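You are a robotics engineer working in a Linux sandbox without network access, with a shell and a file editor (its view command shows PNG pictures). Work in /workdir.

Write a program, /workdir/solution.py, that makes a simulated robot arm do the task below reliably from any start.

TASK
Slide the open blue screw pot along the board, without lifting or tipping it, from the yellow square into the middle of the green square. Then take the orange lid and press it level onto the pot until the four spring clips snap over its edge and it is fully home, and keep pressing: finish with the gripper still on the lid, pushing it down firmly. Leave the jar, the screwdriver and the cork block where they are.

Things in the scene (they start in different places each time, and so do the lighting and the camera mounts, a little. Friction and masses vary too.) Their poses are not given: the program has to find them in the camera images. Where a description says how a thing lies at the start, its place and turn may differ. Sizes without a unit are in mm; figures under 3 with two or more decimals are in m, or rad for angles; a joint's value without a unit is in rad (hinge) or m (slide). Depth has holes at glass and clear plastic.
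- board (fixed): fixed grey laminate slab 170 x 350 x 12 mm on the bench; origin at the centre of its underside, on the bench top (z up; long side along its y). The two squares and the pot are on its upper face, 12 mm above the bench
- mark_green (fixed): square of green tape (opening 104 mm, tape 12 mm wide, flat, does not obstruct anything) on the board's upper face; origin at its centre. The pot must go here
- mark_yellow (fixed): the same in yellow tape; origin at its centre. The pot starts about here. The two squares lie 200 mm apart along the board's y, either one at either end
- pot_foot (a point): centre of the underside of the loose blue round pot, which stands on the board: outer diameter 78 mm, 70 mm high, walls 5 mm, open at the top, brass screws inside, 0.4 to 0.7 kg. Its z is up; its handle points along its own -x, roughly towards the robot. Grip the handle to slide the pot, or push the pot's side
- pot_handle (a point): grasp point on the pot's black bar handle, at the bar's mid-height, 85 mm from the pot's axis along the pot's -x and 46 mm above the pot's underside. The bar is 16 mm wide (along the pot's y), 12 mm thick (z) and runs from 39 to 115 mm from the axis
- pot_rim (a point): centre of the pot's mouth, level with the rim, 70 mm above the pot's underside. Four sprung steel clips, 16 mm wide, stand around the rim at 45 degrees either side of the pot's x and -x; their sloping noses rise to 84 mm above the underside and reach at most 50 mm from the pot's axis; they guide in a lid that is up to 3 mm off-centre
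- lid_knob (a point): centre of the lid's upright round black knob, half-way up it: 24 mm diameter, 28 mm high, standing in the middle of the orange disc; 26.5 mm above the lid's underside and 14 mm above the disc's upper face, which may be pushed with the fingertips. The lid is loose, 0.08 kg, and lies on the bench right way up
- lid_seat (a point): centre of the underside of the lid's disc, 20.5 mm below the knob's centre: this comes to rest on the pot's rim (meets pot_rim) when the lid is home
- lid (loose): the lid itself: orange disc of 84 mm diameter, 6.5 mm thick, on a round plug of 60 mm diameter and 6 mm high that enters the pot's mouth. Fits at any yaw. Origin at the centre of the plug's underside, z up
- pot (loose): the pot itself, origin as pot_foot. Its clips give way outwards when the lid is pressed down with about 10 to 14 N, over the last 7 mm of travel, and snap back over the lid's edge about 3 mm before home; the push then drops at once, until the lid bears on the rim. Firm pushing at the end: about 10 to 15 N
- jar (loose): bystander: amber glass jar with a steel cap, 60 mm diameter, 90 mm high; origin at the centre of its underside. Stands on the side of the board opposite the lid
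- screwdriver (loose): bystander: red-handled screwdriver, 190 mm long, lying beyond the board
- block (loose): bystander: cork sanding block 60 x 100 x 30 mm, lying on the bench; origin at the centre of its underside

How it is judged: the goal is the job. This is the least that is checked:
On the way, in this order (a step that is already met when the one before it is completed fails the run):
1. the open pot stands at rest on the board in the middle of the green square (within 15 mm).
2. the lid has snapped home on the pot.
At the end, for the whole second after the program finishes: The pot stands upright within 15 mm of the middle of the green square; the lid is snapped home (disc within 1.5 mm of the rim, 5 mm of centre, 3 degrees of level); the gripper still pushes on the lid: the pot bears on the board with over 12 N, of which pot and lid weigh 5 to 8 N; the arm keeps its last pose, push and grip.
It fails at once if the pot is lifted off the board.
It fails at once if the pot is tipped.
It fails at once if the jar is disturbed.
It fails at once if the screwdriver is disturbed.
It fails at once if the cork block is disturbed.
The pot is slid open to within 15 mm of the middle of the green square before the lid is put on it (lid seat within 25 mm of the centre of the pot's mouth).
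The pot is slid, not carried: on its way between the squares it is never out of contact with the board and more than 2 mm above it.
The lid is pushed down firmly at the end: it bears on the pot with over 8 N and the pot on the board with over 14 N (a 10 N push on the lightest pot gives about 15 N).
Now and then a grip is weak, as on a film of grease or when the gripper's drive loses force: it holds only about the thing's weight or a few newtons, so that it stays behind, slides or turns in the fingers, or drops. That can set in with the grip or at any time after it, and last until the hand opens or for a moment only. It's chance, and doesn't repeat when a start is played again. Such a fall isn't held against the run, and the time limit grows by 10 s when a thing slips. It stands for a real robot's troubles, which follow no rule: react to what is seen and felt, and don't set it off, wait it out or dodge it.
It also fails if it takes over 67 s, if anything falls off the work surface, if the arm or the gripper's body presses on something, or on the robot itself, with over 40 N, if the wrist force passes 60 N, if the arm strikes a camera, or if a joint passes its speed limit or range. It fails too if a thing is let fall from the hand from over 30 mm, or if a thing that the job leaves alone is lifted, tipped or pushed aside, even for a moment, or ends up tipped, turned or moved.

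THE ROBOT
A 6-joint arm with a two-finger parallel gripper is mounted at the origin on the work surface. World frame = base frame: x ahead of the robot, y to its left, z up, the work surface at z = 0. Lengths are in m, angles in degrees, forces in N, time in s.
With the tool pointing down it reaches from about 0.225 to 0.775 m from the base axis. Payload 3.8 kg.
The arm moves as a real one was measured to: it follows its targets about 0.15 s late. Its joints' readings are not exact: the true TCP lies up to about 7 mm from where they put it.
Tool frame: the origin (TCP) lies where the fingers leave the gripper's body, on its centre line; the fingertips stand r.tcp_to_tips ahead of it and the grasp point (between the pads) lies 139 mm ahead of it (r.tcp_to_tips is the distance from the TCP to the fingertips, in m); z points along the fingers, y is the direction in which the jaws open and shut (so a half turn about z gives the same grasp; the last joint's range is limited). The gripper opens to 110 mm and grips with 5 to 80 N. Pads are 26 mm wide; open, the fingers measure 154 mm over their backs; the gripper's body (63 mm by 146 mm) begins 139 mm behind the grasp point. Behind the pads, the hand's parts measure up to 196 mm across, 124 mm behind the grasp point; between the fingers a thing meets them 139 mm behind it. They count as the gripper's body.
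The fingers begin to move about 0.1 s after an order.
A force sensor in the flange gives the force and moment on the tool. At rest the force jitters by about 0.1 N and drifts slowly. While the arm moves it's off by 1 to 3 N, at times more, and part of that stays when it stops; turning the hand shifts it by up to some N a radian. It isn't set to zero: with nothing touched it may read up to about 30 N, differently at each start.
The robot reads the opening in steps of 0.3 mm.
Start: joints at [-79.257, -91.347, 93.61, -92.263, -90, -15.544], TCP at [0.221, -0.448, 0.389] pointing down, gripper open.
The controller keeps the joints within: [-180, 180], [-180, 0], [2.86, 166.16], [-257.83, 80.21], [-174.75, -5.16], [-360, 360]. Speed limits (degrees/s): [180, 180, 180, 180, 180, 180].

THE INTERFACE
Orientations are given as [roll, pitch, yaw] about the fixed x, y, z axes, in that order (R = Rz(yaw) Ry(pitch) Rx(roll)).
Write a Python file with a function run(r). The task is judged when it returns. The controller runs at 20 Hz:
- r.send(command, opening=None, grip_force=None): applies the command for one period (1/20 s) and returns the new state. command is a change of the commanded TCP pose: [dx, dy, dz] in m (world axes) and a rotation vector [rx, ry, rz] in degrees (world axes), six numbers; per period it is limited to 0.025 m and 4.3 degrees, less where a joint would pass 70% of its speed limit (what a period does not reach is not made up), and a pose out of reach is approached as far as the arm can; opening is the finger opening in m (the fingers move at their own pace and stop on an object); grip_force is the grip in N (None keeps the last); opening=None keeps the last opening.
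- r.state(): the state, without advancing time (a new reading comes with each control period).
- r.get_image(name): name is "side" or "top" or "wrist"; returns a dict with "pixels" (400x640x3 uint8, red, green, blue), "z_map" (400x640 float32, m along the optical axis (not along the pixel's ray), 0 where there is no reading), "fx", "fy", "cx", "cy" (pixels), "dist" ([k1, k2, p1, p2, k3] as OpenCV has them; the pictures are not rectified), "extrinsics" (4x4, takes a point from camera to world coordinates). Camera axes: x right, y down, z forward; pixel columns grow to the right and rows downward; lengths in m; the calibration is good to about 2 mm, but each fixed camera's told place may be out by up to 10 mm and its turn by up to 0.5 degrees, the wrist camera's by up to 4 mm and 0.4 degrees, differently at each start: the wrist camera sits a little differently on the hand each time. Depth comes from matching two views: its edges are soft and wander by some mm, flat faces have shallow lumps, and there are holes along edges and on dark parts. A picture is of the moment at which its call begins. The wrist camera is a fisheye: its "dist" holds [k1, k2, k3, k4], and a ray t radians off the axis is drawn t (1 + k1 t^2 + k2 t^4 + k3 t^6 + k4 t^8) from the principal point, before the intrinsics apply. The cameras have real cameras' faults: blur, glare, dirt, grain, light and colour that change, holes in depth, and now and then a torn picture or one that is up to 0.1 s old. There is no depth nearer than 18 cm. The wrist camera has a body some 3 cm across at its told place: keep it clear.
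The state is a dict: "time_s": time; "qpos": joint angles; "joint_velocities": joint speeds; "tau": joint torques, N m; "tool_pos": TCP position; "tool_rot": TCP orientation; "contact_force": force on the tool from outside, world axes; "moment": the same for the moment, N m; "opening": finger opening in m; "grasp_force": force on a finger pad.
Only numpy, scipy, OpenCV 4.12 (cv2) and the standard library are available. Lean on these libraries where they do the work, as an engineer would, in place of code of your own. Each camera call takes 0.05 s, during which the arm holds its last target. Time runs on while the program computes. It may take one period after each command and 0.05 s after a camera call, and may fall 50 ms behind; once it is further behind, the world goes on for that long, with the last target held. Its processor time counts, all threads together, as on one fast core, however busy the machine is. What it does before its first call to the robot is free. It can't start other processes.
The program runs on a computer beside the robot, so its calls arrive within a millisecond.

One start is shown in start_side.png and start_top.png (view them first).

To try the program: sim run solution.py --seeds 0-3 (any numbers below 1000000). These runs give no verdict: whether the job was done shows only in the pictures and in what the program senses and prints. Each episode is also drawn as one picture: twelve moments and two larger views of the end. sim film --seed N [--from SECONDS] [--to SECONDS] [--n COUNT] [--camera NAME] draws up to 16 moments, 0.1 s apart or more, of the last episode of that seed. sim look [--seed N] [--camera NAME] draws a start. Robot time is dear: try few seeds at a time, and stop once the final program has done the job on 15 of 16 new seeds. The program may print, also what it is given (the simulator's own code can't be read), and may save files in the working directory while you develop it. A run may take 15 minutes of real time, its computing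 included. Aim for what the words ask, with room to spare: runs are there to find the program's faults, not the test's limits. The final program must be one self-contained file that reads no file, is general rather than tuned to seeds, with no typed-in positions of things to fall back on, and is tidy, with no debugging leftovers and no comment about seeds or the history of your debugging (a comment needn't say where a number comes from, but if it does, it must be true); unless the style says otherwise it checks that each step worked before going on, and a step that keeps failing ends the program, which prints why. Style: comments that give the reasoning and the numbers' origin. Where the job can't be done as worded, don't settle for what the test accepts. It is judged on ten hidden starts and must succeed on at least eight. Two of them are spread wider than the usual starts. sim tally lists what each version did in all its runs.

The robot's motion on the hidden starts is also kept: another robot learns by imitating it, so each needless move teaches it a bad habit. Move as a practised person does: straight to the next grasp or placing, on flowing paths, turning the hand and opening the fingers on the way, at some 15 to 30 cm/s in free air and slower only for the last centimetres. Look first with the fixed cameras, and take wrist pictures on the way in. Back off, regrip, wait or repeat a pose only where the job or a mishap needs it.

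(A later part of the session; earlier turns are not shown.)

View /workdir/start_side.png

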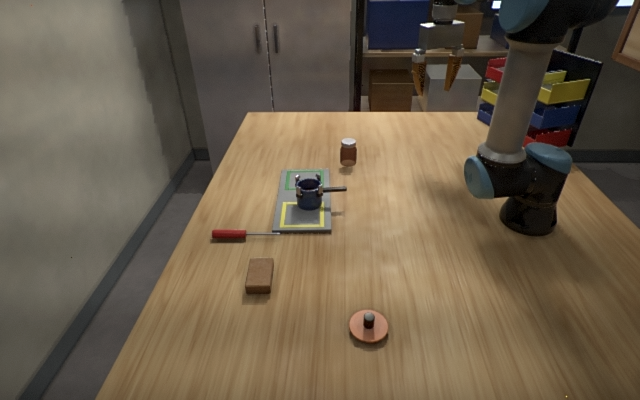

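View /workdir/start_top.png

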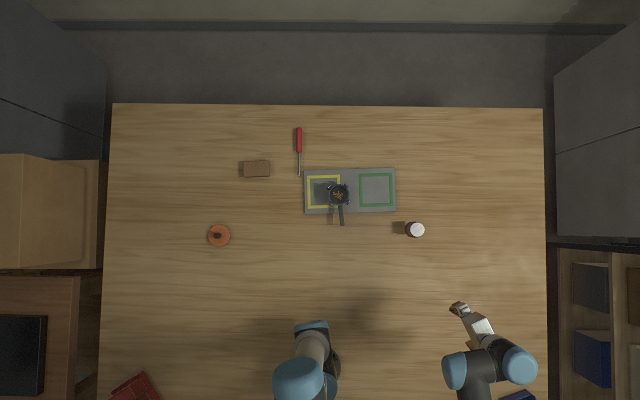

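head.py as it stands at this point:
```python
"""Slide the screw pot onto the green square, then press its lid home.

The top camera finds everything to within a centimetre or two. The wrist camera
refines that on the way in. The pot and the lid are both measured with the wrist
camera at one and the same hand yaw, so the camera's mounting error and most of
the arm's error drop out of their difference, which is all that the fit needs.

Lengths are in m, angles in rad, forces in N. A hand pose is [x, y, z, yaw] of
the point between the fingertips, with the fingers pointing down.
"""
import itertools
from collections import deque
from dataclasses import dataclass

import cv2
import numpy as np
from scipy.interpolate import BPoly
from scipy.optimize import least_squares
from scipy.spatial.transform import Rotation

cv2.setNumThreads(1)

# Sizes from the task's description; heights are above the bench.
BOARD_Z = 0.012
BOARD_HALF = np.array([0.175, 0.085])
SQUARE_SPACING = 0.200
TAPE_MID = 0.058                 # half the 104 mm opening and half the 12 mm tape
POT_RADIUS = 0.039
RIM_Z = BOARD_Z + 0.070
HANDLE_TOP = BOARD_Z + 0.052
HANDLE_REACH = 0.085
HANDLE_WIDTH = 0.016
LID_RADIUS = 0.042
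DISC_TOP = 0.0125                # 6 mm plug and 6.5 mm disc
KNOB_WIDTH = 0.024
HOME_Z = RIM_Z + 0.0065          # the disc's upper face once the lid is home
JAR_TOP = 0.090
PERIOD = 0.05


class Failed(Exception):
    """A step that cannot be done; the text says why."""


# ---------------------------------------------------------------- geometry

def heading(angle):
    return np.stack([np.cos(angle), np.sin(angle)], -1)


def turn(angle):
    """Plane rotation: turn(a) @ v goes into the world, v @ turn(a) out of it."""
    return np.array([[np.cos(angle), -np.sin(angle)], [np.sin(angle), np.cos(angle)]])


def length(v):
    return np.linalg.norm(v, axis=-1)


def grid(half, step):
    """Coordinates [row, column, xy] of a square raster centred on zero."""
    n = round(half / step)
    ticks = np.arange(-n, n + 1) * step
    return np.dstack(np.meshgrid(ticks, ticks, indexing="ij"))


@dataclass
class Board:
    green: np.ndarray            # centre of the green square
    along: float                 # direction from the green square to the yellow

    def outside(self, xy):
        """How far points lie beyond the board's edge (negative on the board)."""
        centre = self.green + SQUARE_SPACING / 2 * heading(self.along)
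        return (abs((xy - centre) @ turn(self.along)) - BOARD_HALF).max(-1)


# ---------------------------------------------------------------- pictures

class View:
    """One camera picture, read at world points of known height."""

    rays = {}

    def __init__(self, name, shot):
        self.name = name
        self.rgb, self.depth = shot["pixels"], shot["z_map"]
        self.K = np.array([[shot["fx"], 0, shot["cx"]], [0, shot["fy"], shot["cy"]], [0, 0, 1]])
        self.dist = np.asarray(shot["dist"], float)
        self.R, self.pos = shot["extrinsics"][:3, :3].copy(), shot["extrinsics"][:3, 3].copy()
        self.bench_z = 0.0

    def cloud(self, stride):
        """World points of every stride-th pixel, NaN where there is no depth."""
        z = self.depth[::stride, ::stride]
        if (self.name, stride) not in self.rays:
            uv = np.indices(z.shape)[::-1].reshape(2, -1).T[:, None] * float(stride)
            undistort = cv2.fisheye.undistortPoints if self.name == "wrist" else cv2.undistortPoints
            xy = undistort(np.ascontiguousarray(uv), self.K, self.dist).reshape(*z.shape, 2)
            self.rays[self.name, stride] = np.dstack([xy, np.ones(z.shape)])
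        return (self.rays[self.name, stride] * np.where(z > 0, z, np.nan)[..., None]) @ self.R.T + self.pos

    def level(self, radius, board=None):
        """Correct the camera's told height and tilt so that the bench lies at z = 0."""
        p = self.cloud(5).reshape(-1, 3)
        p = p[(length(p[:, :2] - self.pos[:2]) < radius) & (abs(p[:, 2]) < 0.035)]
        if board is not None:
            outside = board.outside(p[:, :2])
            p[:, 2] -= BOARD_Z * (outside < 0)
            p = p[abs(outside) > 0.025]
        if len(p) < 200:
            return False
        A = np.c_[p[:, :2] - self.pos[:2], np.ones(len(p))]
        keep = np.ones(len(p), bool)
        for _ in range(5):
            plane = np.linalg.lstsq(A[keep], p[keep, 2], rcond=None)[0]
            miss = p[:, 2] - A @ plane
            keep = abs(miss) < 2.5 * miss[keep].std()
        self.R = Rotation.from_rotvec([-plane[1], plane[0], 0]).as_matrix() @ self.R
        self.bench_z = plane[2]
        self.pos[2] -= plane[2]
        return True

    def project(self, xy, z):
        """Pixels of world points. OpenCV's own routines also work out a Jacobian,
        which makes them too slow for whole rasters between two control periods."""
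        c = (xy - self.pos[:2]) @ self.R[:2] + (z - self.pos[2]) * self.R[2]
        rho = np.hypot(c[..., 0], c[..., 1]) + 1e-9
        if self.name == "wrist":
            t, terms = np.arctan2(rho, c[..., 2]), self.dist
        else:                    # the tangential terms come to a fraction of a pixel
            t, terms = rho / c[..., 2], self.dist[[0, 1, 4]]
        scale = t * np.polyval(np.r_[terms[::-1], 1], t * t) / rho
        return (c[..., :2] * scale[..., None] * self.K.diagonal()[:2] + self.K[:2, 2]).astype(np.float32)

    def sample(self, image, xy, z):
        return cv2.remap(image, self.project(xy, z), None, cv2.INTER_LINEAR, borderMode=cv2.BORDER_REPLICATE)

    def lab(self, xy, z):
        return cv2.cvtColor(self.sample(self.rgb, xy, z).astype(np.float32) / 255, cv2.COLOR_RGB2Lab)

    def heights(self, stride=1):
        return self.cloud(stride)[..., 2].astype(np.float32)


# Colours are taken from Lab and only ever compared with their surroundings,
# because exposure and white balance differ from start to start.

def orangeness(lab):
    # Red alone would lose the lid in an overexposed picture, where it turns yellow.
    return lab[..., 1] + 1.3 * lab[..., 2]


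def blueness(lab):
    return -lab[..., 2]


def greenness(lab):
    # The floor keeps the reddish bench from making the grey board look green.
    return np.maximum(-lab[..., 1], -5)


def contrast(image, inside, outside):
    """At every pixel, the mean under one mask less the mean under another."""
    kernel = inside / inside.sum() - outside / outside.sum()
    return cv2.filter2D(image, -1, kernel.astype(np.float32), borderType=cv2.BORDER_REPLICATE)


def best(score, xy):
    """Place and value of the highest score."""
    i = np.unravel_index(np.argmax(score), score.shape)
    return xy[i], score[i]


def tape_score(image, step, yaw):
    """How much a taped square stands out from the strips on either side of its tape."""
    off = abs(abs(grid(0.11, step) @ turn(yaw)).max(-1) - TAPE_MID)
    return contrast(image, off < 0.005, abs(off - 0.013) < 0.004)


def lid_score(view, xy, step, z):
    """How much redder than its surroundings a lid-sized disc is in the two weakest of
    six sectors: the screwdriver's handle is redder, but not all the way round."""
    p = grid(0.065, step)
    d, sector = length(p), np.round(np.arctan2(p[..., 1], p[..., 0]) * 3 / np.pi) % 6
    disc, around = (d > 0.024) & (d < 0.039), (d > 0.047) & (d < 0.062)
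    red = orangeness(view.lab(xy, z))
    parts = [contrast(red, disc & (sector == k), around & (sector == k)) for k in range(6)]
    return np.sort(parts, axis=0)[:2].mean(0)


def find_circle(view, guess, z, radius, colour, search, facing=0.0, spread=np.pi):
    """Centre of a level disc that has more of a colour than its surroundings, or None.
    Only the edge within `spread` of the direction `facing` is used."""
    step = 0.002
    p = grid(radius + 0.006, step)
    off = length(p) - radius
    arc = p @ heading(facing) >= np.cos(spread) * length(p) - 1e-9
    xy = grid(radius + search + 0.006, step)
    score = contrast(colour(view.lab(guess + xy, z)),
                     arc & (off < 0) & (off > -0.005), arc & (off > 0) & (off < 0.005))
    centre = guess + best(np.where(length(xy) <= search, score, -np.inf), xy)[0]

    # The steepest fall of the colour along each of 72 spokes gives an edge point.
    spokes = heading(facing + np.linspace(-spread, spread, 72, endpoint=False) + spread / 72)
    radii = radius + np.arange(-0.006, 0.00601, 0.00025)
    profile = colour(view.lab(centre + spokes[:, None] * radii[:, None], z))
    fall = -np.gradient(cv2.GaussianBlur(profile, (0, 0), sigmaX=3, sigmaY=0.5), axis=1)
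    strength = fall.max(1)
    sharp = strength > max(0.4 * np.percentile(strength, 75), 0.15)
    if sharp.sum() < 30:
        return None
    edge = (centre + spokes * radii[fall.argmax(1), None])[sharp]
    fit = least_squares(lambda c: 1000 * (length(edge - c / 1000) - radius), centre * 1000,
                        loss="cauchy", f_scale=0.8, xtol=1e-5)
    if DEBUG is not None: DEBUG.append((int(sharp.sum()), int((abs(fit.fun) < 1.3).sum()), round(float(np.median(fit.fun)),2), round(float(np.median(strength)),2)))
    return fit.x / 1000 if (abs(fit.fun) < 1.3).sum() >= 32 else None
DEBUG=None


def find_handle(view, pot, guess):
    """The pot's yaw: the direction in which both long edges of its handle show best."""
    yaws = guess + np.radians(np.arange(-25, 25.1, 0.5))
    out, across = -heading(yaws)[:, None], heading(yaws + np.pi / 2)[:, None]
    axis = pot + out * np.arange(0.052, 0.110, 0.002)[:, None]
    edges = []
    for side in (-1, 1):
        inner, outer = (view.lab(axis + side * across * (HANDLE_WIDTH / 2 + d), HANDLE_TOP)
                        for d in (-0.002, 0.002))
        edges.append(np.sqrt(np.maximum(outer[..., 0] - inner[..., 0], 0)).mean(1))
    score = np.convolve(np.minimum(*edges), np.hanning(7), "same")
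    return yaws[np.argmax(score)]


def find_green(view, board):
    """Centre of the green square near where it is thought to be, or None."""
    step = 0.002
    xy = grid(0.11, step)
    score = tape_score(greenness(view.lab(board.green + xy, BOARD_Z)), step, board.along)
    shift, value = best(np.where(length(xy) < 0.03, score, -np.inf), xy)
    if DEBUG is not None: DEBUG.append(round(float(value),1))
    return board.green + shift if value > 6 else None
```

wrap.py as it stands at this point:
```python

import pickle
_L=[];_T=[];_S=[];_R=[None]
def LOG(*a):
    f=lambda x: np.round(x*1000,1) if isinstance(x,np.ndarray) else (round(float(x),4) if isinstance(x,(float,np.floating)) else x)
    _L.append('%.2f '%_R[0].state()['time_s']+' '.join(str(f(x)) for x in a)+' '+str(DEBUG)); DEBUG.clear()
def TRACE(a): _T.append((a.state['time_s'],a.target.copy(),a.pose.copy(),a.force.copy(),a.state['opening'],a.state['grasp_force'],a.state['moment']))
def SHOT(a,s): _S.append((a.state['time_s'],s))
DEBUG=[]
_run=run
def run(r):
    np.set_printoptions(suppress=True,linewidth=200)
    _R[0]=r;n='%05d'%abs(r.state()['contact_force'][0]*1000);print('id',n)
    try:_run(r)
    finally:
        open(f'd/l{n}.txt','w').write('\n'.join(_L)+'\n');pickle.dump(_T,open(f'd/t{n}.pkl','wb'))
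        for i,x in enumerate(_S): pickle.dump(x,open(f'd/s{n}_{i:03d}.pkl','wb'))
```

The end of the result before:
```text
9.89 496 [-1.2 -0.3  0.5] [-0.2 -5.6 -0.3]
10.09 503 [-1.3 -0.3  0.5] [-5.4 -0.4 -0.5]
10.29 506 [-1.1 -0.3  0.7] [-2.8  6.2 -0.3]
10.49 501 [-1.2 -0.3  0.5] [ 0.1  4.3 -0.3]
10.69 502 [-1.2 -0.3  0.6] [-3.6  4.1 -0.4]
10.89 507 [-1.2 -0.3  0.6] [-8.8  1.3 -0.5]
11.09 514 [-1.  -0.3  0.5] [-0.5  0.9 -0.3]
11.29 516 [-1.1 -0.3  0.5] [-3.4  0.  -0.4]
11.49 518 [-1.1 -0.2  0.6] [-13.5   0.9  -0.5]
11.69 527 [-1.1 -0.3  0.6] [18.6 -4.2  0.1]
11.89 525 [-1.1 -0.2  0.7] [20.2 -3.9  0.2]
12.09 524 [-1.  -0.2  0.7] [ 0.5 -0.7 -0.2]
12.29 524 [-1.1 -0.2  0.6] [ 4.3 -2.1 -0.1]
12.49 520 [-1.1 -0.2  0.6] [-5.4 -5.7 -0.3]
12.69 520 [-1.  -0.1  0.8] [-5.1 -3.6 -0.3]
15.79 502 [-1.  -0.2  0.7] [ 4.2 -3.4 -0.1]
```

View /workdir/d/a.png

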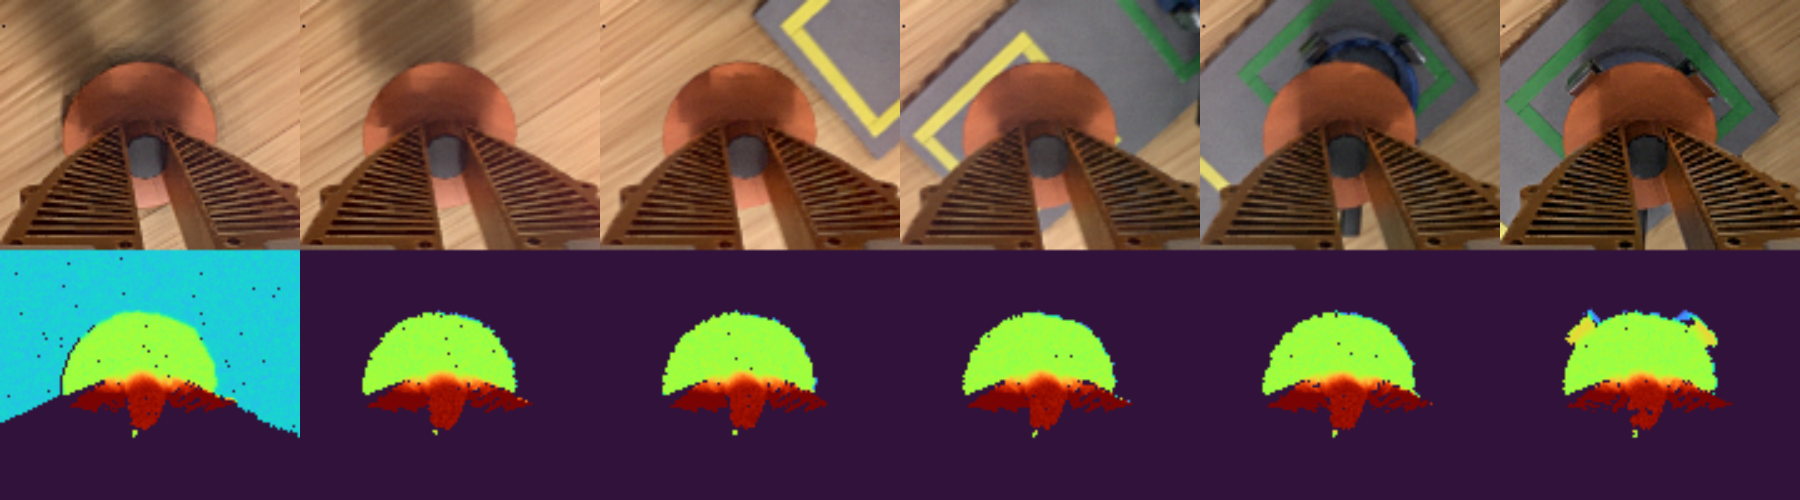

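```bash
cd /workdir; python3 - <<'E'
s=open('head.py').read()
s='\n'.join(l for l in s.split('\n') if 'DEBUG' not in l)
s=s.replace("import itertools\n","import copy\nimport itertools\n").replace("from collections import deque","from collections import Counter, deque")
s=s.replace('''PERIOD = 0.05


class Failed(Exception):
    """A step that cannot be done; the text says why."""
''','''CLIP_TOP = BOARD_Z + 0.084
PERIOD = 0.05

FREE_SPEED = 0.27                # m/s in free air
SLIDE_SPEED = 0.15
OPENING = 0.046                  # 11 mm either side of the knob, 15 of the handle
HANDLE_GRIP = 40                 # sliding turns the pot with up to 0.4 N m: 15 N on 26 mm pads
KNOB_GRIP = 50
HANDLE_TIPS_Z = 0.041            # puts the middle of the pads on the bar
ARCH_TOP = 0.16                  # an arch drawn up to here passes over the clips and the jar
JAR_GAP = 0.095                  # jar's radius, an open finger's reach and 25 mm to spare
POT_TOLERANCE = 0.007            # half of the 15 mm asked for
FINAL_PUSH = 13.0                # "10 to 15 N", with room for the sensor's error either way
BUMP = 15.0                      # well over the sensor's error in motion plus the pot's friction
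TRIES = 4                        # per step


class Mishap(Exception):
    """A step went wrong; the text says how."""
''')
s=s.replace('''    def heights(self, stride=1):
        return self.cloud(stride)[..., 2].astype(np.float32)
''','''    def square_to(self, disc):
        """This view, turned about a disc's centre until that disc lies level."""
        pivot = np.r_[disc.xy, disc.z]
        undo = Rotation.align_vectors([[0, 0, 1]], [np.r_[-disc.slope, 1]])[0].as_matrix()
        view = copy.copy(self)
        view.R, view.pos = undo @ self.R, pivot + undo @ (self.pos - pivot)
        return view
''')
s=s.replace('''        A = np.c_[p[:, :2] - self.pos[:2], np.ones(len(p))]
        keep = np.ones(len(p), bool)
        for _ in range(5):
            plane = np.linalg.lstsq(A[keep], p[keep, 2], rcond=None)[0]
            miss = p[:, 2] - A @ plane
            keep = abs(miss) < 2.5 * miss[keep].std()
        self.R = Rotation.from_rotvec([-plane[1], plane[0], 0]).as_matrix() @ self.R
        self.bench_z = plane[2]
        self.pos[2] -= plane[2]
''','''        slope, self.bench_z = fit_plane(p, self.pos[:2])
        self.R = Rotation.from_rotvec([-slope[1], slope[0], 0]).as_matrix() @ self.R
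        self.pos[2] -= self.bench_z
''')
s=s.replace('''@dataclass
class Board:''','''def fit_plane(points, origin):
    """Slope, and height at `origin`, of the plane that most of the points lie on."""
    A, z = np.c_[points[:, :2] - origin, np.ones(len(points))], points[:, 2]
    miss = abs(z - np.median(z))
    for _ in range(6):
        keep = miss <= 3 * np.median(miss)
        plane = np.linalg.lstsq(A[keep], z[keep], rcond=None)[0]
        miss = abs(z - A @ plane)
    return plane[:2], plane[2]


@dataclass
class Disc:
    """The upper face of the lid's disc."""
    xy: np.ndarray
    z: float
    slope: np.ndarray

    @property
    def tilt(self):
        return np.degrees(np.arctan(length(self.slope)))


@dataclass
class Board:''')
s=s.replace('''        self.bench_z = 0.0
''','''        self.bench_z = 0.0       # the height at which the told pose put the bench
        self.hand = None         # wrist pictures: the hand's pose when it was taken
''')
s=s.replace('''    if sharp.sum() < 30:''','''    if sharp.sum() < 32:''').replace('''    return fit.x / 1000 if''','''    # Clips, fingers and shadows spoil some spokes; by chance only about 20 would agree.
    return fit.x / 1000 if''')
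open('head2.py','w').write(s.rstrip()+'\n')
E
cat > tail2.py <<'E'


def disc_plane(view, xy, z, facing=0.0, spread=np.pi):
    """Height and slope of the lid's disc from depth, or None. The ring that is used keeps
    6 mm from the knob and from the disc's edge, where the depth is smeared."""
    p = view.cloud(2).reshape(-1, 3)
    off = p[:, :2] - xy
    d = length(off)
    ring = (d > 0.018) & (d < 0.036) & (off @ heading(facing) >= np.cos(spread) * d) & (abs(p[:, 2] - z) < 0.03)
    if ring.sum() < 30:
        return None
    slope, height = fit_plane(p[ring], xy)
    return Disc(xy, height, slope)


def measure_lid(view, guess):
    """The lid as it lies near a guess, at whatever height and tilt, or None."""
    disc = disc_plane(view, guess.xy, guess.z) or guess
    xy = find_circle(view.square_to(disc), disc.xy, disc.z, LID_RADIUS, orangeness, 0.03)
    return None if xy is None else Disc(xy, disc.z + disc.slope @ (xy - disc.xy), disc.slope)


def lid_candidates(view, centre, reach):
    """The likeliest places of the lid on the bench, on the board and on the pot, best first."""
    step = 0.004
    xy = centre + grid(reach, step)
    found = [(*best(lid_score(view, xy, step, z), xy), z)
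             for z in (DISC_TOP, BOARD_Z + DISC_TOP, RIM_Z / 2 + DISC_TOP, CLIP_TOP)]
    return [Disc(p, z, np.zeros(2)) for p, value, z in sorted(found, key=lambda c: -c[1]) if value > 3]


@dataclass
class Scene:
    board: Board
    pot: np.ndarray
    pot_yaw: float
    lid: Disc
    jar: np.ndarray


def survey(view):
    """Everything that matters, from one picture of a fixed camera, or None."""
    step = 0.004
    if not view.level(0.9):
        return None
    xy = grid(0.7, step)[75:-75] + [0.5, 0]      # all of the bench in reach ahead of the robot

    # The green square first, then the yellow one beside one of its four sides.
    lab = view.lab(xy, BOARD_Z)
    greens = [(*best(tape_score(greenness(lab), step, a), xy), a) for a in np.radians(np.arange(-45, 45, 5))]
    green, green_value, yaw = max(greens, key=lambda c: c[1])
    sides = green + SQUARE_SPACING * heading(yaw + np.pi / 2 * np.arange(4))
    beside = length(xy[:, :, None] - sides).min(-1) < 0.02
    yellow, yellow_value = best(tape_score(-blueness(lab), step, yaw) * beside, xy)
    board = Board(green, np.arctan2(*(yellow - green)[::-1]))
    on_board = board.outside(xy) < 0

    # The pot and its handle are dark, but they are all that stands up from the board.
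    # Holes in the depth gather along tall things' edges, so they count as half-way up.
    heights = np.nan_to_num(view.cloud(1)[..., 2], nan=0.03).astype(np.float32)
    d = length(grid(0.08, step))
    around = (d > 0.056) & (d < 0.075)
    tall = np.clip(view.sample(heights, xy, HANDLE_TOP), BOARD_Z, HANDLE_TOP)
    pot, pot_value = best(contrast(tall, d < POT_RADIUS, around) * on_board, xy)
    yaws = np.radians(np.arange(-100, 100))
    fan = pot - heading(yaws)[:, None] * np.arange(0.06, 0.112, step)[:, None]
    bar = np.clip(view.sample(heights, fan, HANDLE_TOP), BOARD_Z, HANDLE_TOP).mean(1)
    pot_yaw = yaws[np.argmax(np.convolve(bar, np.hanning(17), "same"))]

    # Of the jar only the steel cap has depth. Anything much taller is the robot.
    free = ~on_board & (length(xy - pot) > 0.07) & (length(xy) > 0.25)
    tall = view.sample(heights, xy, JAR_TOP)
    tall[tall > JAR_TOP + 0.04] = -JAR_TOP
    jar, _ = best(contrast(tall, d < 0.025, around) * free, xy)
    lid, _ = best(lid_score(view, xy, step, DISC_TOP) * free, xy)
    if green_value < 5 or yellow_value < 3 or pot_value < 0.015:
        return None
    return Scene(board, pot, pot_yaw, Disc(lid, DISC_TOP, np.zeros(2)), jar)


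# ---------------------------------------------------------------- motion

def arch(start, goal, leave_z, arrive_z, top_z=ARCH_TOP):
    """A path straight up to leave_z, over in one curve, and straight down from arrive_z."""
    if length(goal[:2] - start[:2]) < 0.008 and abs(goal[3] - start[3]) < 0.2:
        return np.array([start, goal])
    a, b = start.copy(), goal.copy()
    a[2], b[2] = max(start[2], leave_z), max(goal[2], arrive_z)
    over_a, over_b = a.copy(), b.copy()
    over_a[2] = over_b[2] = top_z
    if start[2] >= top_z:
        over_a = a + (over_b - a) / 3
    curve = BPoly(np.array([a, over_a, over_b, b])[:, None], [0, 1])
    return np.vstack([start, curve(np.linspace(0, 1, 60)), goal])


class Arm:
    """Keeps account of the commanded pose, and gives forces and pictures in its terms."""

    def __init__(self, r):
        self.r = r
        self.opening = self.grip = None
        self.readings = deque(maxlen=5)
        self.read(r.state())
        self.target = self.pose
        self.tool_in_camera = np.linalg.inv(r.get_image("wrist")["extrinsics"]) @ self.tool
        self.tare()

    def pose_of(self, tool):
        # Yaw runs from 0 to 2 pi, so that pi, camera away from the robot, is in the middle.
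        yaw = np.arctan2(tool[1, 0], tool[0, 0]) % (2 * np.pi)
        return np.r_[tool[:3, 3] + self.r.tcp_to_tips * tool[:3, 2], yaw]

    def read(self, state):
        self.state = state
        self.tool = np.eye(4)
        self.tool[:3, :3] = Rotation.from_euler("xyz", state["tool_rot"], degrees=True).as_matrix()
        self.tool[:3, 3] = state["tool_pos"]
        self.pose = self.pose_of(self.tool)
        self.readings.append(state["contact_force"] @ self.tool[:3, :3])

    def tare(self):
        """Zero the force sensor, in the tool's axes because its offset turns with the hand."""
        self.zero = np.mean(self.readings, axis=0)

    @property
    def force(self):
        return self.tool[:3, :3] @ (self.readings[-1] - self.zero)

    def send(self, target):
        """One period, within the controller's limits so that no part of it is dropped."""
        d = target - self.target
        d /= max(1, length(d[:3]) / 0.0249, abs(d[3]) / np.radians(4.2))
        self.target = self.target + d
        self.read(self.r.send([*d[:3], 0, 0, np.degrees(d[3])], self.opening, self.grip))

    def hold(self, periods):
        for _ in range(periods):
            self.send(self.target)

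    def look(self, board):
        """A levelled wrist picture, or None if it shows too little of the bench."""
        shot = self.r.get_image("wrist")
        view = View("wrist", shot)
        view.hand = self.pose_of(shot["extrinsics"] @ self.tool_in_camera)
        return view if view.level(0.3, board) else None

    def travel(self, path, speed, board=None, watch=None, accel=0.7):
        """Follow a path, easing down to 15 mm/s at its end. `watch` is called every period,
        in every third with a wrist picture, and may return a better goal to steer to."""
        s = np.r_[0, np.cumsum(length(np.diff(path * [1, 1, 1, 0.15], axis=0)))]   # 1 rad as 15 cm
        along = np.linspace(0, s[-1], 300)
        left = s[-1] - along
        v = np.minimum.reduce([np.full(300, speed), np.sqrt(0.02 ** 2 + 2 * accel * along),
                               np.sqrt(0.015 ** 2 + accel * left), 0.015 + 4 * left])
        times = np.r_[0, np.cumsum(np.diff(along) * 2 / (v[1:] + v[:-1]))]
        start = self.r.state()["time_s"]
        shift, wanted = np.zeros(4), np.zeros(4)
        for count in itertools.count(1):
            # A picture holds the target for a second period, so aim between the two.
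            picture = watch is not None and count % 3 == 0
            t = self.r.state()["time_s"] - start + PERIOD * (1.5 if picture else 1)
            done = np.interp(t, times, along)
            shift += 0.3 * (wanted - shift)
            self.send(np.array([np.interp(done, s, column) for column in path.T]) + shift)
            if length(self.force) > BUMP:
                self.send(self.pose)
                raise Mishap("the hand bumped into something")
            if t >= times[-1]:
                if length((wanted - shift)[:3]) < 0.0005:
                    return
            elif watch is not None:
                goal = watch(self.look(board) if picture else None)
                wanted = wanted if goal is None else goal - path[-1]

    def touch_down(self, lowest):
        """Creep down until something is felt, and stay there lightly. Returns that height."""
        self.tare()
        while self.force[2] < 3:
            if self.pose[2] < lowest:
                raise Mishap("nothing was felt where the lid should be")
            self.send(self.target - [0, 0, 0.0006, 0])
        # The arm gives 1 mm to about 10 N, so 3 N come 0.3 mm after the first touch.
        z = self.pose[2] + 0.0003
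        self.send(np.r_[self.target[:2], z, self.target[3]])
        return z

    def close(self, width, force):
        """Close at 10 cm/s, so as not to knock the thing, and tell whether it is held."""
        self.grip, self.opening = force, self.state["opening"]
        for _ in range(16):
            self.opening = max(self.opening - 0.005, 0.0)
            self.hold(1)
            if self.state["grasp_force"] > 0.7 * force:
                break
        self.opening = 0.0
        return abs(self.state["opening"] - width) < 0.006

    def release(self):
        self.opening = OPENING
        self.hold(4)

    def resync(self):
        """After a mishap: come to rest, and take the commanded pose from where the arm is."""
        self.hold(6)
        if length(self.force) < 5:
            self.target = self.pose


# ---------------------------------------------------------------- the job

class Job:
    def __init__(self, r):
        self.r, self.arm = r, Arm(r)
        for name in ("top", "top", "top", "side"):
            self.scene = survey(View(name, r.get_image(name)))
            if self.scene:
                break
        else:
            raise Mishap("the fixed cameras do not show the squares and the pot")
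        self.lid_spot = self.scene.lid.xy    # a place known to be flat and clear
        self.bench_z = 0.0                   # arm's reading less true height, as last seen
        self.pot_placed = False
        self.pot_fix = None                  # camera x, y, pot x, y and bench_z, from overhead
        self.pot_fixes = []
        self.twist = None                    # the wrist camera's error in yaw
        self.tips_error = None               # the hand's seen height less the fingertips' true one
        self.sag = 0.0                       # gap between the fingertips and the held disc

    def run(self):
        failures = Counter()
        while True:
            step = self.fit_lid if self.pot_placed else self.slide_pot
            try:
                step()
            except Mishap as mishap:
                failures[step] += 1
                if failures[step] == TRIES:
                    raise
                print(f"{mishap}; trying again")
                self.arm.resync()
                self.arm.release()
                if self.pot_placed:
                    self.find_lid_again()
            else:
                if step == self.fit_lid:
                    return

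    # ------------------------------------------------------------ the pot

    def see_pot(self, view):
        """Update the pot and the green square from a wrist picture; tell whether the pot showed."""
        s = self.scene
        if view is None or length(view.pos[:2] - s.pot) > 0.2:
            return False
        self.bench_z = view.bench_z
        green = find_green(view, s.board)
        if green is not None:
            s.board.green = green
        pot = find_circle(view, s.pot, RIM_Z, POT_RADIUS, blueness, 0.03)
        if pot is None:
            return False
        s.pot, s.pot_yaw = pot, find_handle(view, pot, s.pot_yaw)
        return True

    def fix_pot(self, view):
        """Add a sighting from overhead, where the pot's outline is its rim and not its wall."""
        if view and length(view.pos[:2] - self.scene.pot) < 0.045 and self.see_pot(view):
            self.pot_fixes.append(np.r_[view.pos[:2], self.scene.pot, view.bench_z])
            self.pot_fix = np.median(self.pot_fixes, axis=0)

    def take_handle(self):
        """Grip the handle with the camera on the pot's side of the hand, straight above it."""
        arm, s = self.arm, self.scene
        goals = []

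        def grasp():
            return np.r_[s.pot - HANDLE_REACH * heading(s.pot_yaw), HANDLE_TIPS_Z + self.bench_z, s.pot_yaw + np.pi]

        def watch(view):
            if self.see_pot(view):
                goals.append(grasp())
                return np.median(goals[-3:], axis=0)
            if view and not goals and view.hand[2] < CLIP_TOP + 0.03:
                raise Mishap("the wrist camera does not show the pot")
            return None

        if arm.pose[2] < ARCH_TOP:           # a second try: the pot has moved since the survey
            if self.see_pot(arm.look(s.board)):
                goals.append(grasp())
        arm.opening = OPENING
        top_z = 0.19 if arm.pose[2] > ARCH_TOP else CLIP_TOP + 0.01
        arm.travel(arch(arm.target, grasp(), 0.085, 0.09, top_z), FREE_SPEED, s.board, watch)
        if not arm.close(HANDLE_WIDTH, HANDLE_GRIP):
            raise Mishap("the fingers missed the handle")

    def yaw_clear_of_jar(self):
        """The hand's yaw for the end of the slide: as it is, or turned just enough to clear the jar."""
        s, yaw = self.scene, self.arm.target[3]
        options = yaw + np.radians(sorted(range(-60, 61, 3), key=abs))
        share = np.linspace(0, 1, 11)[:, None]
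        hands = (s.pot + share * (s.board.green - s.pot))[:, None] \
            + HANDLE_REACH * heading(yaw + share * (options - yaw))
        return options[np.argmax(np.minimum(length(hands - s.jar).min(0), JAR_GAP))]

    def slide_pot(self):
        arm, s = self.arm, self.scene
        self.take_handle()
        view = arm.look(s.board)
        self.see_pot(view)
        gripped = (s.pot - arm.pose[:2]) @ turn(arm.pose[3])
        width = arm.state["opening"]
        # The height stays as gripped, so that the pot is neither lifted nor pressed over.
        z, yaw = arm.target[2], self.yaw_clear_of_jar()
        offsets = [gripped]

        def goal():
            return np.r_[s.board.green - turn(yaw) @ np.median(offsets[-3:], axis=0), z, yaw]

        def watch(view):
            hand = view.hand if view else arm.pose
            s.pot, s.pot_yaw = hand[:2] + turn(hand[3]) @ offsets[-1], hand[3] - np.pi
            if self.see_pot(view):
                offsets.append((s.pot - hand[:2]) @ turn(hand[3]))
            moved = length(np.array(offsets[-2:]) - gripped).min()
            if moved > 0.012 or abs(arm.state["opening"] - width) > 0.005:
                raise Mishap("the handle slipped in the fingers")
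            return goal()

        arm.travel(np.array([arm.target, goal()]), SLIDE_SPEED, s.board, watch, accel=0.4)
        arm.hold(1)
        arm.release()
        self.pot_fixes = []
        for _ in range(4):
            self.fix_pot(arm.look(s.board))
            if self.pot_fixes:
                break
        else:
            raise Mishap("the pot does not show after the slide")
        if length(s.pot - s.board.green) > POT_TOLERANCE:
            raise Mishap("the pot stopped off the middle of the green square")
        self.pot_placed = True

    # ------------------------------------------------------------ the lid

    def fit_lid(self):
        self.take_lid()
        lid = self.scene.lid
        # A lid that already lies between the clips may be caught by one: lifting it would lift the pot.
        if not (lid.z > RIM_Z and lid.tilt < 8 and length(lid.xy - self.pot_for(self.arm.pose)) < 0.007):
            self.carry_lid()
        self.press_lid()

    def take_lid(self):
        """Grip the knob with the fingertips resting on the disc. The push then goes through
        the tips, and does not depend on the grip's friction."""
        arm, s = self.arm, self.scene
        yaw = arm.target[3]
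        cameras, lids = [], []

        def grasp():
            # Over the knob's centre; 5 mm cover the camera's error in height.
            z = s.lid.z + 0.03 * length(s.lid.slope) + 0.005
            return np.r_[s.lid.xy - 0.014 * s.lid.slope, z + self.bench_z, yaw]

        def watch(view):
            if view is None:
                return None
            if self.twist is None:
                self.fix_pot(view)
            near = length(view.hand[:2] - s.lid.xy)
            lid = measure_lid(view, s.lid) if near < 0.25 else None
            if lid:
                cameras.append(view.pos[:2])
                lids.append(np.r_[lid.xy, lid.z, lid.slope])
                recent = np.median(lids[-3:], axis=0)
                s.lid, self.bench_z = Disc(recent[:2], recent[2], recent[3:]), view.bench_z
                return grasp()
            if not lids and self.twist is None and near < 0.03:
                raise Mishap("the wrist camera does not show the lid")
            return None

        arm.travel(arch(arm.target, grasp(), max(0.085, s.lid.z + 0.04), s.lid.z + 0.042,
                        self.arch_top(s.lid.xy)), FREE_SPEED, s.board, watch)
        z = arm.touch_down(s.lid.z + self.bench_z - 0.010)
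        if self.twist is None:
            self.lid_spot = s.lid.xy
            self.twist = camera_twist(cameras, [lid[:2] for lid in lids])
            self.tips_error = z - self.bench_z - s.lid.z
        if not arm.close(KNOB_WIDTH, KNOB_GRIP):
            raise Mishap("the fingers missed the knob")
        self.sag = 0.0

    def arch_top(self, xy):
        """Short hops well away from the pot need not go high."""
        here = self.arm.target[:2]
        return 0.09 if length(xy - here) < length(self.scene.pot - here) - 0.13 else ARCH_TOP

    def pot_for(self, hand):
        """The pot's centre as the wrist camera would give it with the hand straight above it.
        It was measured with the camera above it, and the twist acts on the step between."""
        camera, pot = self.pot_fix[:2], self.pot_fix[2:4]
        lens = (self.arm.tool @ np.linalg.inv(self.arm.tool_in_camera))[:2, 3] - hand[:2]
        return pot + self.twist * turn(np.pi / 2) @ (pot + lens - camera)

    def home_z(self):
        """The hand's height reading with the fingertips on a lid that is home."""
        return HOME_Z + self.tips_error + self.pot_fix[4]

    def held_disc(self, view):
        """The held disc's plane and the fingertips' height. Only its near third shows."""
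        tips_z = view.hand[2] - view.bench_z - self.tips_error
        return disc_plane(view, view.hand[:2], tips_z - self.sag, view.hand[3] + np.pi, 1.0), tips_z

    def carry_lid(self):
        """Bring the lid over the pot, a little above the clips, watching how it sits in the hand."""
        arm, s = self.arm, self.scene
        yaw = arm.target[3]
        offsets, sags, tilts = [], [0.0], [0.0]

        def goal():
            offset = np.median(offsets[-3:], axis=0) if offsets else 0
            return np.r_[self.pot_for(arm.pose) - offset, self.home_z() + 0.015 + self.sag, yaw]

        def watch(view):
            if arm.state["opening"] < KNOB_WIDTH / 2:
                raise Mishap("the lid slipped out of the fingers")
            if view is None:
                return None
            disc, tips_z = self.held_disc(view)
            if disc:
                sags.append(tips_z - disc.z)
                tilts.append(disc.tilt)
                self.sag = max(min(sags[-2:]), 0.0)
                if min(tilts[-2:]) > 6 or self.sag > 0.015:
                    raise Askew
            xy = find_circle(view, view.hand[:2], disc.z if disc else tips_z - self.sag,
                             LID_RADIUS, orangeness, 0.015, yaw + np.pi, 1.25)
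            if xy is not None:
                offsets.append(xy - view.hand[:2])
            return goal()

        try:
            arm.travel(arch(arm.target, goal(), arm.target[2] + 0.035, CLIP_TOP + 0.03),
                       FREE_SPEED, s.board, watch)
            if not offsets:
                raise Askew
        except Askew:
            self.set_lid_down()
            raise Mishap("the lid did not sit well in the fingers") from None

    def set_lid_down(self):
        """Put a badly held lid back where it first lay, to take a fresh grip."""
        arm = self.arm
        spot = np.r_[self.lid_spot, DISC_TOP + self.sag + self.bench_z + 0.02, arm.target[3]]
        arm.travel(arch(arm.target, spot, CLIP_TOP + 0.03, 0.07, self.arch_top(self.lid_spot) + self.sag), 0.15)
        arm.touch_down(self.bench_z)
        self.scene.lid = Disc(self.lid_spot, DISC_TOP, np.zeros(2))

    def lid_at_rest(self):
        """The lid, if two wrist pictures show it in the same place."""
        arm, s = self.arm, self.scene
        view = arm.look(s.board)
        if view is None:
            return None
        for guess in itertools.chain([s.lid], lid_candidates(view, view.hand[:2], 0.3)):
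            first = measure_lid(view, guess)
            if first:
                arm.hold(3)
                later = arm.look(s.board)
                second = later and measure_lid(later, first)
                return second if second and length(second.xy - first.xy) < 0.003 else None
        return None

    def find_lid_again(self):
        """Look from where the hand is; failing that, from higher up with the fingers drawn
        back out of the way; failing that, from above where the fixed cameras suggest."""
        arm, s = self.arm, self.scene
        for attempt in range(5):
            lid = self.lid_at_rest()
            if lid and lid.tilt < 35:
                s.lid = lid
                return
            place = lid.xy if lid else arm.target[:2]
            if attempt >= 2 and not lid:
                name = ("top", "side")[attempt % 2]
                view = View(name, self.r.get_image(name))
                view.level(0.9)
                place = next((c.xy for c in lid_candidates(view, arm.target[:2], 0.6)), place)
            if attempt != 1:
                aside = np.r_[place + HANDLE_REACH * heading(arm.target[3]), ARCH_TOP + 0.02, arm.target[3]]
                if not 0.25 < length(aside[:2]) < 0.77:
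                    raise Mishap("the lid has gone out of reach")
                arm.travel(arch(arm.target, aside, CLIP_TOP + 0.04, 0, aside[2]), FREE_SPEED)
            arm.hold(4)
        raise Mishap("the lid cannot be found lying knob up")

    def push_through_clips(self, let_go):
        """Push down until the clips snap, the lid is home or the force grows too large.
        With let_go the knob is freed on the clips, and the fingertips alone push the disc."""
        arm, peak = self.arm, 0.0
        while arm.pose[2] > self.home_z() + 0.0005:
            force = arm.force
            peak = max(peak, force[2])
            if let_go and force[2] > 4:
                arm.opening, let_go, peak = KNOB_WIDTH + 0.008, False, 0.0
                arm.hold(6)
                continue
            if force[2] > 24 or (peak > 8 and force[2] < peak / 2):
                return
            # 15 mm/s to the clips and 8 mm/s in them, giving way sideways as they guide the lid.
            free = force[2] < 2 and arm.pose[2] > self.home_z() + 0.010
            sideways = force[:2] - np.clip(force[:2], -3, 3)
            arm.send(arm.target + np.r_[2e-5 * sideways, -0.00075 if free else -0.0004, 0])

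    def bear_down(self):
        """Bring the push to its final value, and tell whether it stays there. At 10 N per mm the
        gain takes out a fifth of the error each period, slow enough for the arm's lag."""
        arm, steady = self.arm, 0
        for _ in range(80):
            error = FINAL_PUSH - arm.force[2]
            arm.send(arm.target - [0, 0, np.clip(2e-5 * error, -0.0004, 0.0004), 0])
            steady = steady + 1 if abs(error) < 0.7 else 0
            if steady == 6:
                return True
        return False

    def lid_is_home(self):
        """A lid short of the snap stands 3 mm or more too high. The wrist camera's depth tells
        that directly; where it has holes, the hand's own height does."""
        for _ in range(3):
            view = self.arm.look(self.scene.board)
            disc = view and self.held_disc(view)[0]
            if disc:
                near_side = disc.z + disc.slope @ heading(view.hand[3] + np.pi) * 0.025
                return abs(near_side - HOME_Z) < 0.0015 and self.arm.pose[2] < self.home_z() + 0.0025
        return abs(self.arm.pose[2] - self.home_z()) < 0.0018

    def press_lid(self):
        arm = self.arm
        arm.tare()
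        for let_go in (self.sag > 0.0015, True):
            self.push_through_clips(let_go)
            if self.bear_down() and self.lid_is_home():
                return
        arm.send(arm.target + [0, 0, 0.003, 0])
        self.scene.lid = Disc(arm.pose[:2], HOME_Z, np.zeros(2))
        raise Mishap("the lid did not go home")


def run(r):
    try:
        Job(r).run()
    except Mishap as mishap:
        print(f"Giving up: {mishap}.")
    else:
        print("The pot is on the green square; the lid is home and held down.")
E
python3 - <<'E'
s=open('head2.py').read()+open('tail2.py').read()
s=s.replace('''    """A step went wrong; the text says how."""
''','''    """A step went wrong; the text says how."""


class Askew(Exception):
    """The lid is still in the fingers, but not so that it could be fitted."""
''')
s=s.replace('''@dataclass
class Scene:''','''def camera_twist(cameras, places):
    """The wrist camera's error in yaw: a thing at rest seems to drift across the camera's
    motion in proportion to it. The median over well separated pairs ignores torn pictures."""
    ratios = [(complex(*(p - q)) / complex(*(a - b))).imag
              for (a, p), (b, q) in itertools.combinations(zip(cameras, places), 2) if length(a - b) > 0.06]
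    return np.clip(np.median(ratios), -0.02, 0.02) if len(ratios) >= 3 else 0.0


@dataclass
class Scene:''')
open('solution.py','w').write(s)
E
cat > wrap.py <<'E'

import pickle
_L=[];_T=[];_S=[];_R=[None];_J=[None]
def _f(x):
    if isinstance(x,np.ndarray): return np.round(x*1000,1)
    if isinstance(x,Disc): return 'D(%s z%.1f t%.1f)'%(np.round(x.xy*1000,1),x.z*1000,x.tilt)
    if isinstance(x,(float,np.floating)): return round(float(x),4)
    if isinstance(x,(tuple,list)): return ' '.join(str(_f(y)) for y in x)
    return x
def LOG(*a): _L.append('%.2f '%_R[0].state()['time_s']+_f(a))
def _w(o,n):
    g=globals() if o is None else None
    f=g[n] if g else getattr(o,n)
    def h(*a,**k):
        if o is Job: LOG('>',n); _J[0]=a[0]
        x=f(*a,**k); LOG(n,x if n!='survey' else vars(x) if x else None, *( [a[4].__name__] if n=='find_circle' else [])); return x
    if g: g[n]=h
    else: setattr(o,n,h)
for n in 'survey find_circle find_green disc_plane camera_twist lid_candidates'.split(): _w(None,n)
for n in 'take_handle yaw_clear_of_jar take_lid carry_lid set_lid_down find_lid_again push_through_clips bear_down lid_is_home'.split(): _w(Job,n)
for n in 'close touch_down'.split(): _w(Arm,n)
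_send=Arm.send
def _s(a,t):
    _send(a,t); _T.append((a.state['time_s'],a.target.copy(),a.pose.copy(),a.force.copy(),a.state['opening'],a.state['grasp_force'],a.state['moment']))
Arm.send=_s
_run=run
FAULT=None
class _P:
    def __init__(s,r): s.r=r; s.tcp_to_tips=r.tcp_to_tips
    def state(s): return s.r.state()
    def get_image(s,n):
        x=s.r.get_image(n); _S.append((s.r.state()['time_s'],n,x)); return x
    def send(s,c,o=None,g=None):
        if FAULT: o,g=FAULT(o,g)
        return s.r.send(c,o,g)
def run(r):
    np.set_printoptions(suppress=True,linewidth=200)
    _R[0]=r;n='%05d'%abs(r.state()['contact_force'][0]*1000)
    try:_run(_P(r))
    finally:
        j=_J[0]
        try:
            P=[t for t in _T if t[0]>float([l for l in _L if '> push_through' in l][-1].split()[0])]
            c=next(t for t in P if t[3][2]>2)
            print('id',n,'t %.1f pot-green'%_T[-1][0],_f(j.scene.pot-j.scene.board.green),'twist %.4f tipserr %.1f sag %.1f'%(j.twist,j.tips_error*1e3,j.sag*1e3),
              'contact %.1f'%((c[2][2]-j.home_z())*1e3),'peak %.1f lat %.1f'%(max(t[3][2] for t in P),max(length(t[3][:2]) for t in P)),'end dz %.1f'%((P[-1][2][2]-j.home_z())*1e3),'F',P[-1][3].round(1),[l for l in _L if 'disc_plane' in l][-1].split('z')[-1])
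        except Exception as e: print('id',n,repr(e))
        open(f'd/l{n}.txt','w').write('\n'.join(_L)+'\n');pickle.dump(_T,open(f'd/t{n}.pkl','wb'))
        for i,x in enumerate(_S): pickle.dump(x,open(f'd/s{n}_{i:03d}.pkl','wb'))
E
rm d/s0*; cat > t8.py <<'E'
import pickle,glob,time
from solution import *
np.set_printoptions(precision=3,suppress=True,legacy='1.25')
for f in sorted(glob.glob('d/p*.pkl')):
    o=pickle.load(open(f,'rb'))
    for k in('top','side'):
        t=time.process_time();s=survey(View(k,o[k]));print(k,round(time.process_time()-t,2),s and (s.board.green,round(s.board.along,2),s.pot,round(s.pot_yaw,2),s.lid.xy,s.jar))
E
python3 t8.py; df -h . | tail -1; cat solution.py wrap.py > dbg.py; sim run dbg.py --seeds 0-3
```

```text
top 0.35 (array([0.624, 0.212]), -1.47, array([0.656, 0.028]), -0.35, array([ 0.648, -0.252]), array([0.46, 0.28]))
side 0.26 (array([0.62 , 0.208]), -1.47, array([0.656, 0.   ]), -0.72, array([ 0.648, -0.252]), array([ 0.24 , -0.648]))
top 0.23 (array([ 0.588, -0.024]), 1.41, array([0.632, 0.052]), -0.16, array([ 0.648, -0.284]), array([0.496, 0.34 ]))
side 0.22 (array([ 0.588, -0.028]), 1.39, array([0.648, 0.02 ]), -0.58, array([ 0.656, -0.276]), array([ 0.496, -0.7  ]))
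top 0.19 (array([ 0.596, -0.172]), 1.75, array([ 0.556, -0.052]), -0.61, array([0.584, 0.332]), array([ 0.536, -0.34 ]))
side 0.22 (array([ 0.6  , -0.184]), 1.75, array([ 0.564, -0.08 ]), -0.82, array([0.592, 0.316]), array([ 0.184, -0.604]))
top 0.23 (array([0.572, 0.036]), -1.65, array([ 0.536, -0.044]), -0.07, array([0.496, 0.396]), array([ 0.56 , -0.324]))
side 0.23 (array([0.572, 0.036]), -1.65, array([ 0.536, -0.044]), -0.19, array([0.488, 0.392]), array([ 0.208, -0.588]))
top 0.24 (array([ 0.496, -0.132]), 1.47, array([ 0.492, -0.024]), 0.42, array([ 0.584, -0.404]), array([0.488, 0.316]))
side 0.26 (array([ 0.508, -0.124]), 1.45, array([ 0.504, -0.024]), 0.23, array([ 0.596, -0.388]), array([0.504, 0.332]))
top 0.26 (array([ 0.64 , -0.044]), 1.41, array([0.652, 0.128]), -0.47, array([ 0.52 , -0.416]), array([0.54 , 0.276]))
side 0.24 (array([ 0.64 , -0.032]), 1.43, array([0.656, 0.12 ]), -0.79, array([ 0.524, -0.392]), array([0.536, 0.308]))
top 0.21 (array([ 0.624, -0.184]), 1.59, array([0.624, 0.028]), -0.37, array([0.628, 0.34 ]), array([ 0.548, -0.32 ]))
side 0.24 (array([ 0.62 , -0.176]), 1.59, array([0.624, 0.032]), -0.42, array([0.628, 0.34 ]), array([ 0.484, -0.624]))
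top 0.26 (array([0.688, 0.06 ]), -1.63, array([ 0.704, -0.112]), -0.45, array([ 0.58 , -0.384]), array([0.508, 0.32 ]))
side 0.23 (array([0.688, 0.068]), -1.63, array([ 0.708, -0.128]), -0.7, array([ 0.58 , -0.368]), array([0.508, 0.336]))
top 0.25 (array([0.524, 0.028]), -1.47, array([ 0.528, -0.124]), 0.0, array([ 0.504, -0.388]), array([0.548, 0.352]))
side 0.24 (array([0.52, 0.02]), -1.45, array([ 0.528, -0.156]), -0.42, array([ 0.508, -0.384]), array([0.544, 0.356]))
top 0.27 (array([ 0.604, -0.156]), 1.37, array([0.632, 0.036]), 0.26, array([ 0.504, -0.336]), array([0.476, 0.32 ]))
side 0.26 (array([ 0.6  , -0.152]), 1.39, array([0.624, 0.028]), 0.09, array([ 0.5  , -0.332]), array([0.468, 0.332]))
top 0.25 (array([0.572, 0.196]), -1.75, array([0.556, 0.008]), -0.23, array([ 0.488, -0.404]), array([0.504, 0.352]))
side 0.26 (array([0.588, 0.188]), -1.75, array([ 0.576, -0.036]), -1.27, array([ 0.848, -0.024]), array([0.516, 0.352]))
top 0.25 (array([ 0.64 , -0.104]), 1.41, array([0.648, 0.1  ]), 0.07, array([ 0.624, -0.256]), array([0.58 , 0.296]))
side 0.25 (array([ 0.648, -0.108]), 1.41, array([0.66 , 0.076]), -0.23, array([ 0.632, -0.248]), array([0.584, 0.304]))
/dev/vda        252G  2.3G   79G   3% /
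seed 0: ran (16.4 s, 0.35 s of it while the program computed)
  peaks (forces smoothed over 0.04 s; joint_speed as a share of its limit): {'wrist_N': 13.29, 'joint_speed': 0.21}
  printed:
    The pot is on the green square; the lid is home and held down.
    id 03781 t 15.0 pot-green [ 0.7 -0.6] twist 0.0060 tipserr -1.1 sag 10.3 contact 18.2 peak 14.7 lat 2.4 end dz -0.2 F [-0.3  2.  13.3] 90.0 t2.9)
seed 1: ran (16.0 s, 0.25 s of it while the program computed)
  peaks (forces smoothed over 0.04 s; joint_speed as a share of its limit): {'wrist_N': 13.37, 'joint_speed': 0.23}
  printed:
    The pot is on the green square; the lid is home and held down.
    id 00916 t 14.7 pot-green [-0.4  0.9] twist 0.0153 tipserr -0.1 sag 0.0 contact 6.3 peak 13.5 lat 4.6 end dz -0.1 F [-3.9  2.1 13.2] 87.9 t2.1)
seed 2: ran (18.34 s, 0.19 s of it while the program computed)
  peaks (forces smoothed over 0.04 s; joint_speed as a share of its limit): {'wrist_N': 13.34, 'joint_speed': 0.23}
  printed:
    the lid slipped out of the fingers; trying again
    The pot is on the green square; the lid is home and held down.
    id 00286 t 17.0 pot-green [1.  0.5] twist 0.0157 tipserr -0.0 sag 0.0 contact 5.8 peak 13.8 lat 4.1 end dz -0.5 F [-4.   0.1 13.6] 87.9 t1.1)
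seed 3: ran (17.37 s, 0.37 s of it while the program computed)
  peaks (forces smoothed over 0.04 s; joint_speed as a share of its limit): {'wrist_N': 12.51, 'joint_speed': 0.23}
  printed:
    The pot is on the green square; the lid is home and held down.
    id 03330 t 15.9 pot-green [-0.6  1.3] twist 0.0174 tipserr -2.5 sag 0.0 contact 6.7 peak 13.5 lat 3.4 end dz -0.2 F [-2.8  1.6 13.2] 88.3 t0.6)
seed 0 drawn, picture: /workdir/pics/film_31_0.png
seed 1 drawn, picture: /workdir/pics/film_31_1.png
seed 2 drawn, picture: /workdir/pics/film_31_2.png
seed 3 drawn, picture: /workdir/pics/film_31_3.png
4 run
```

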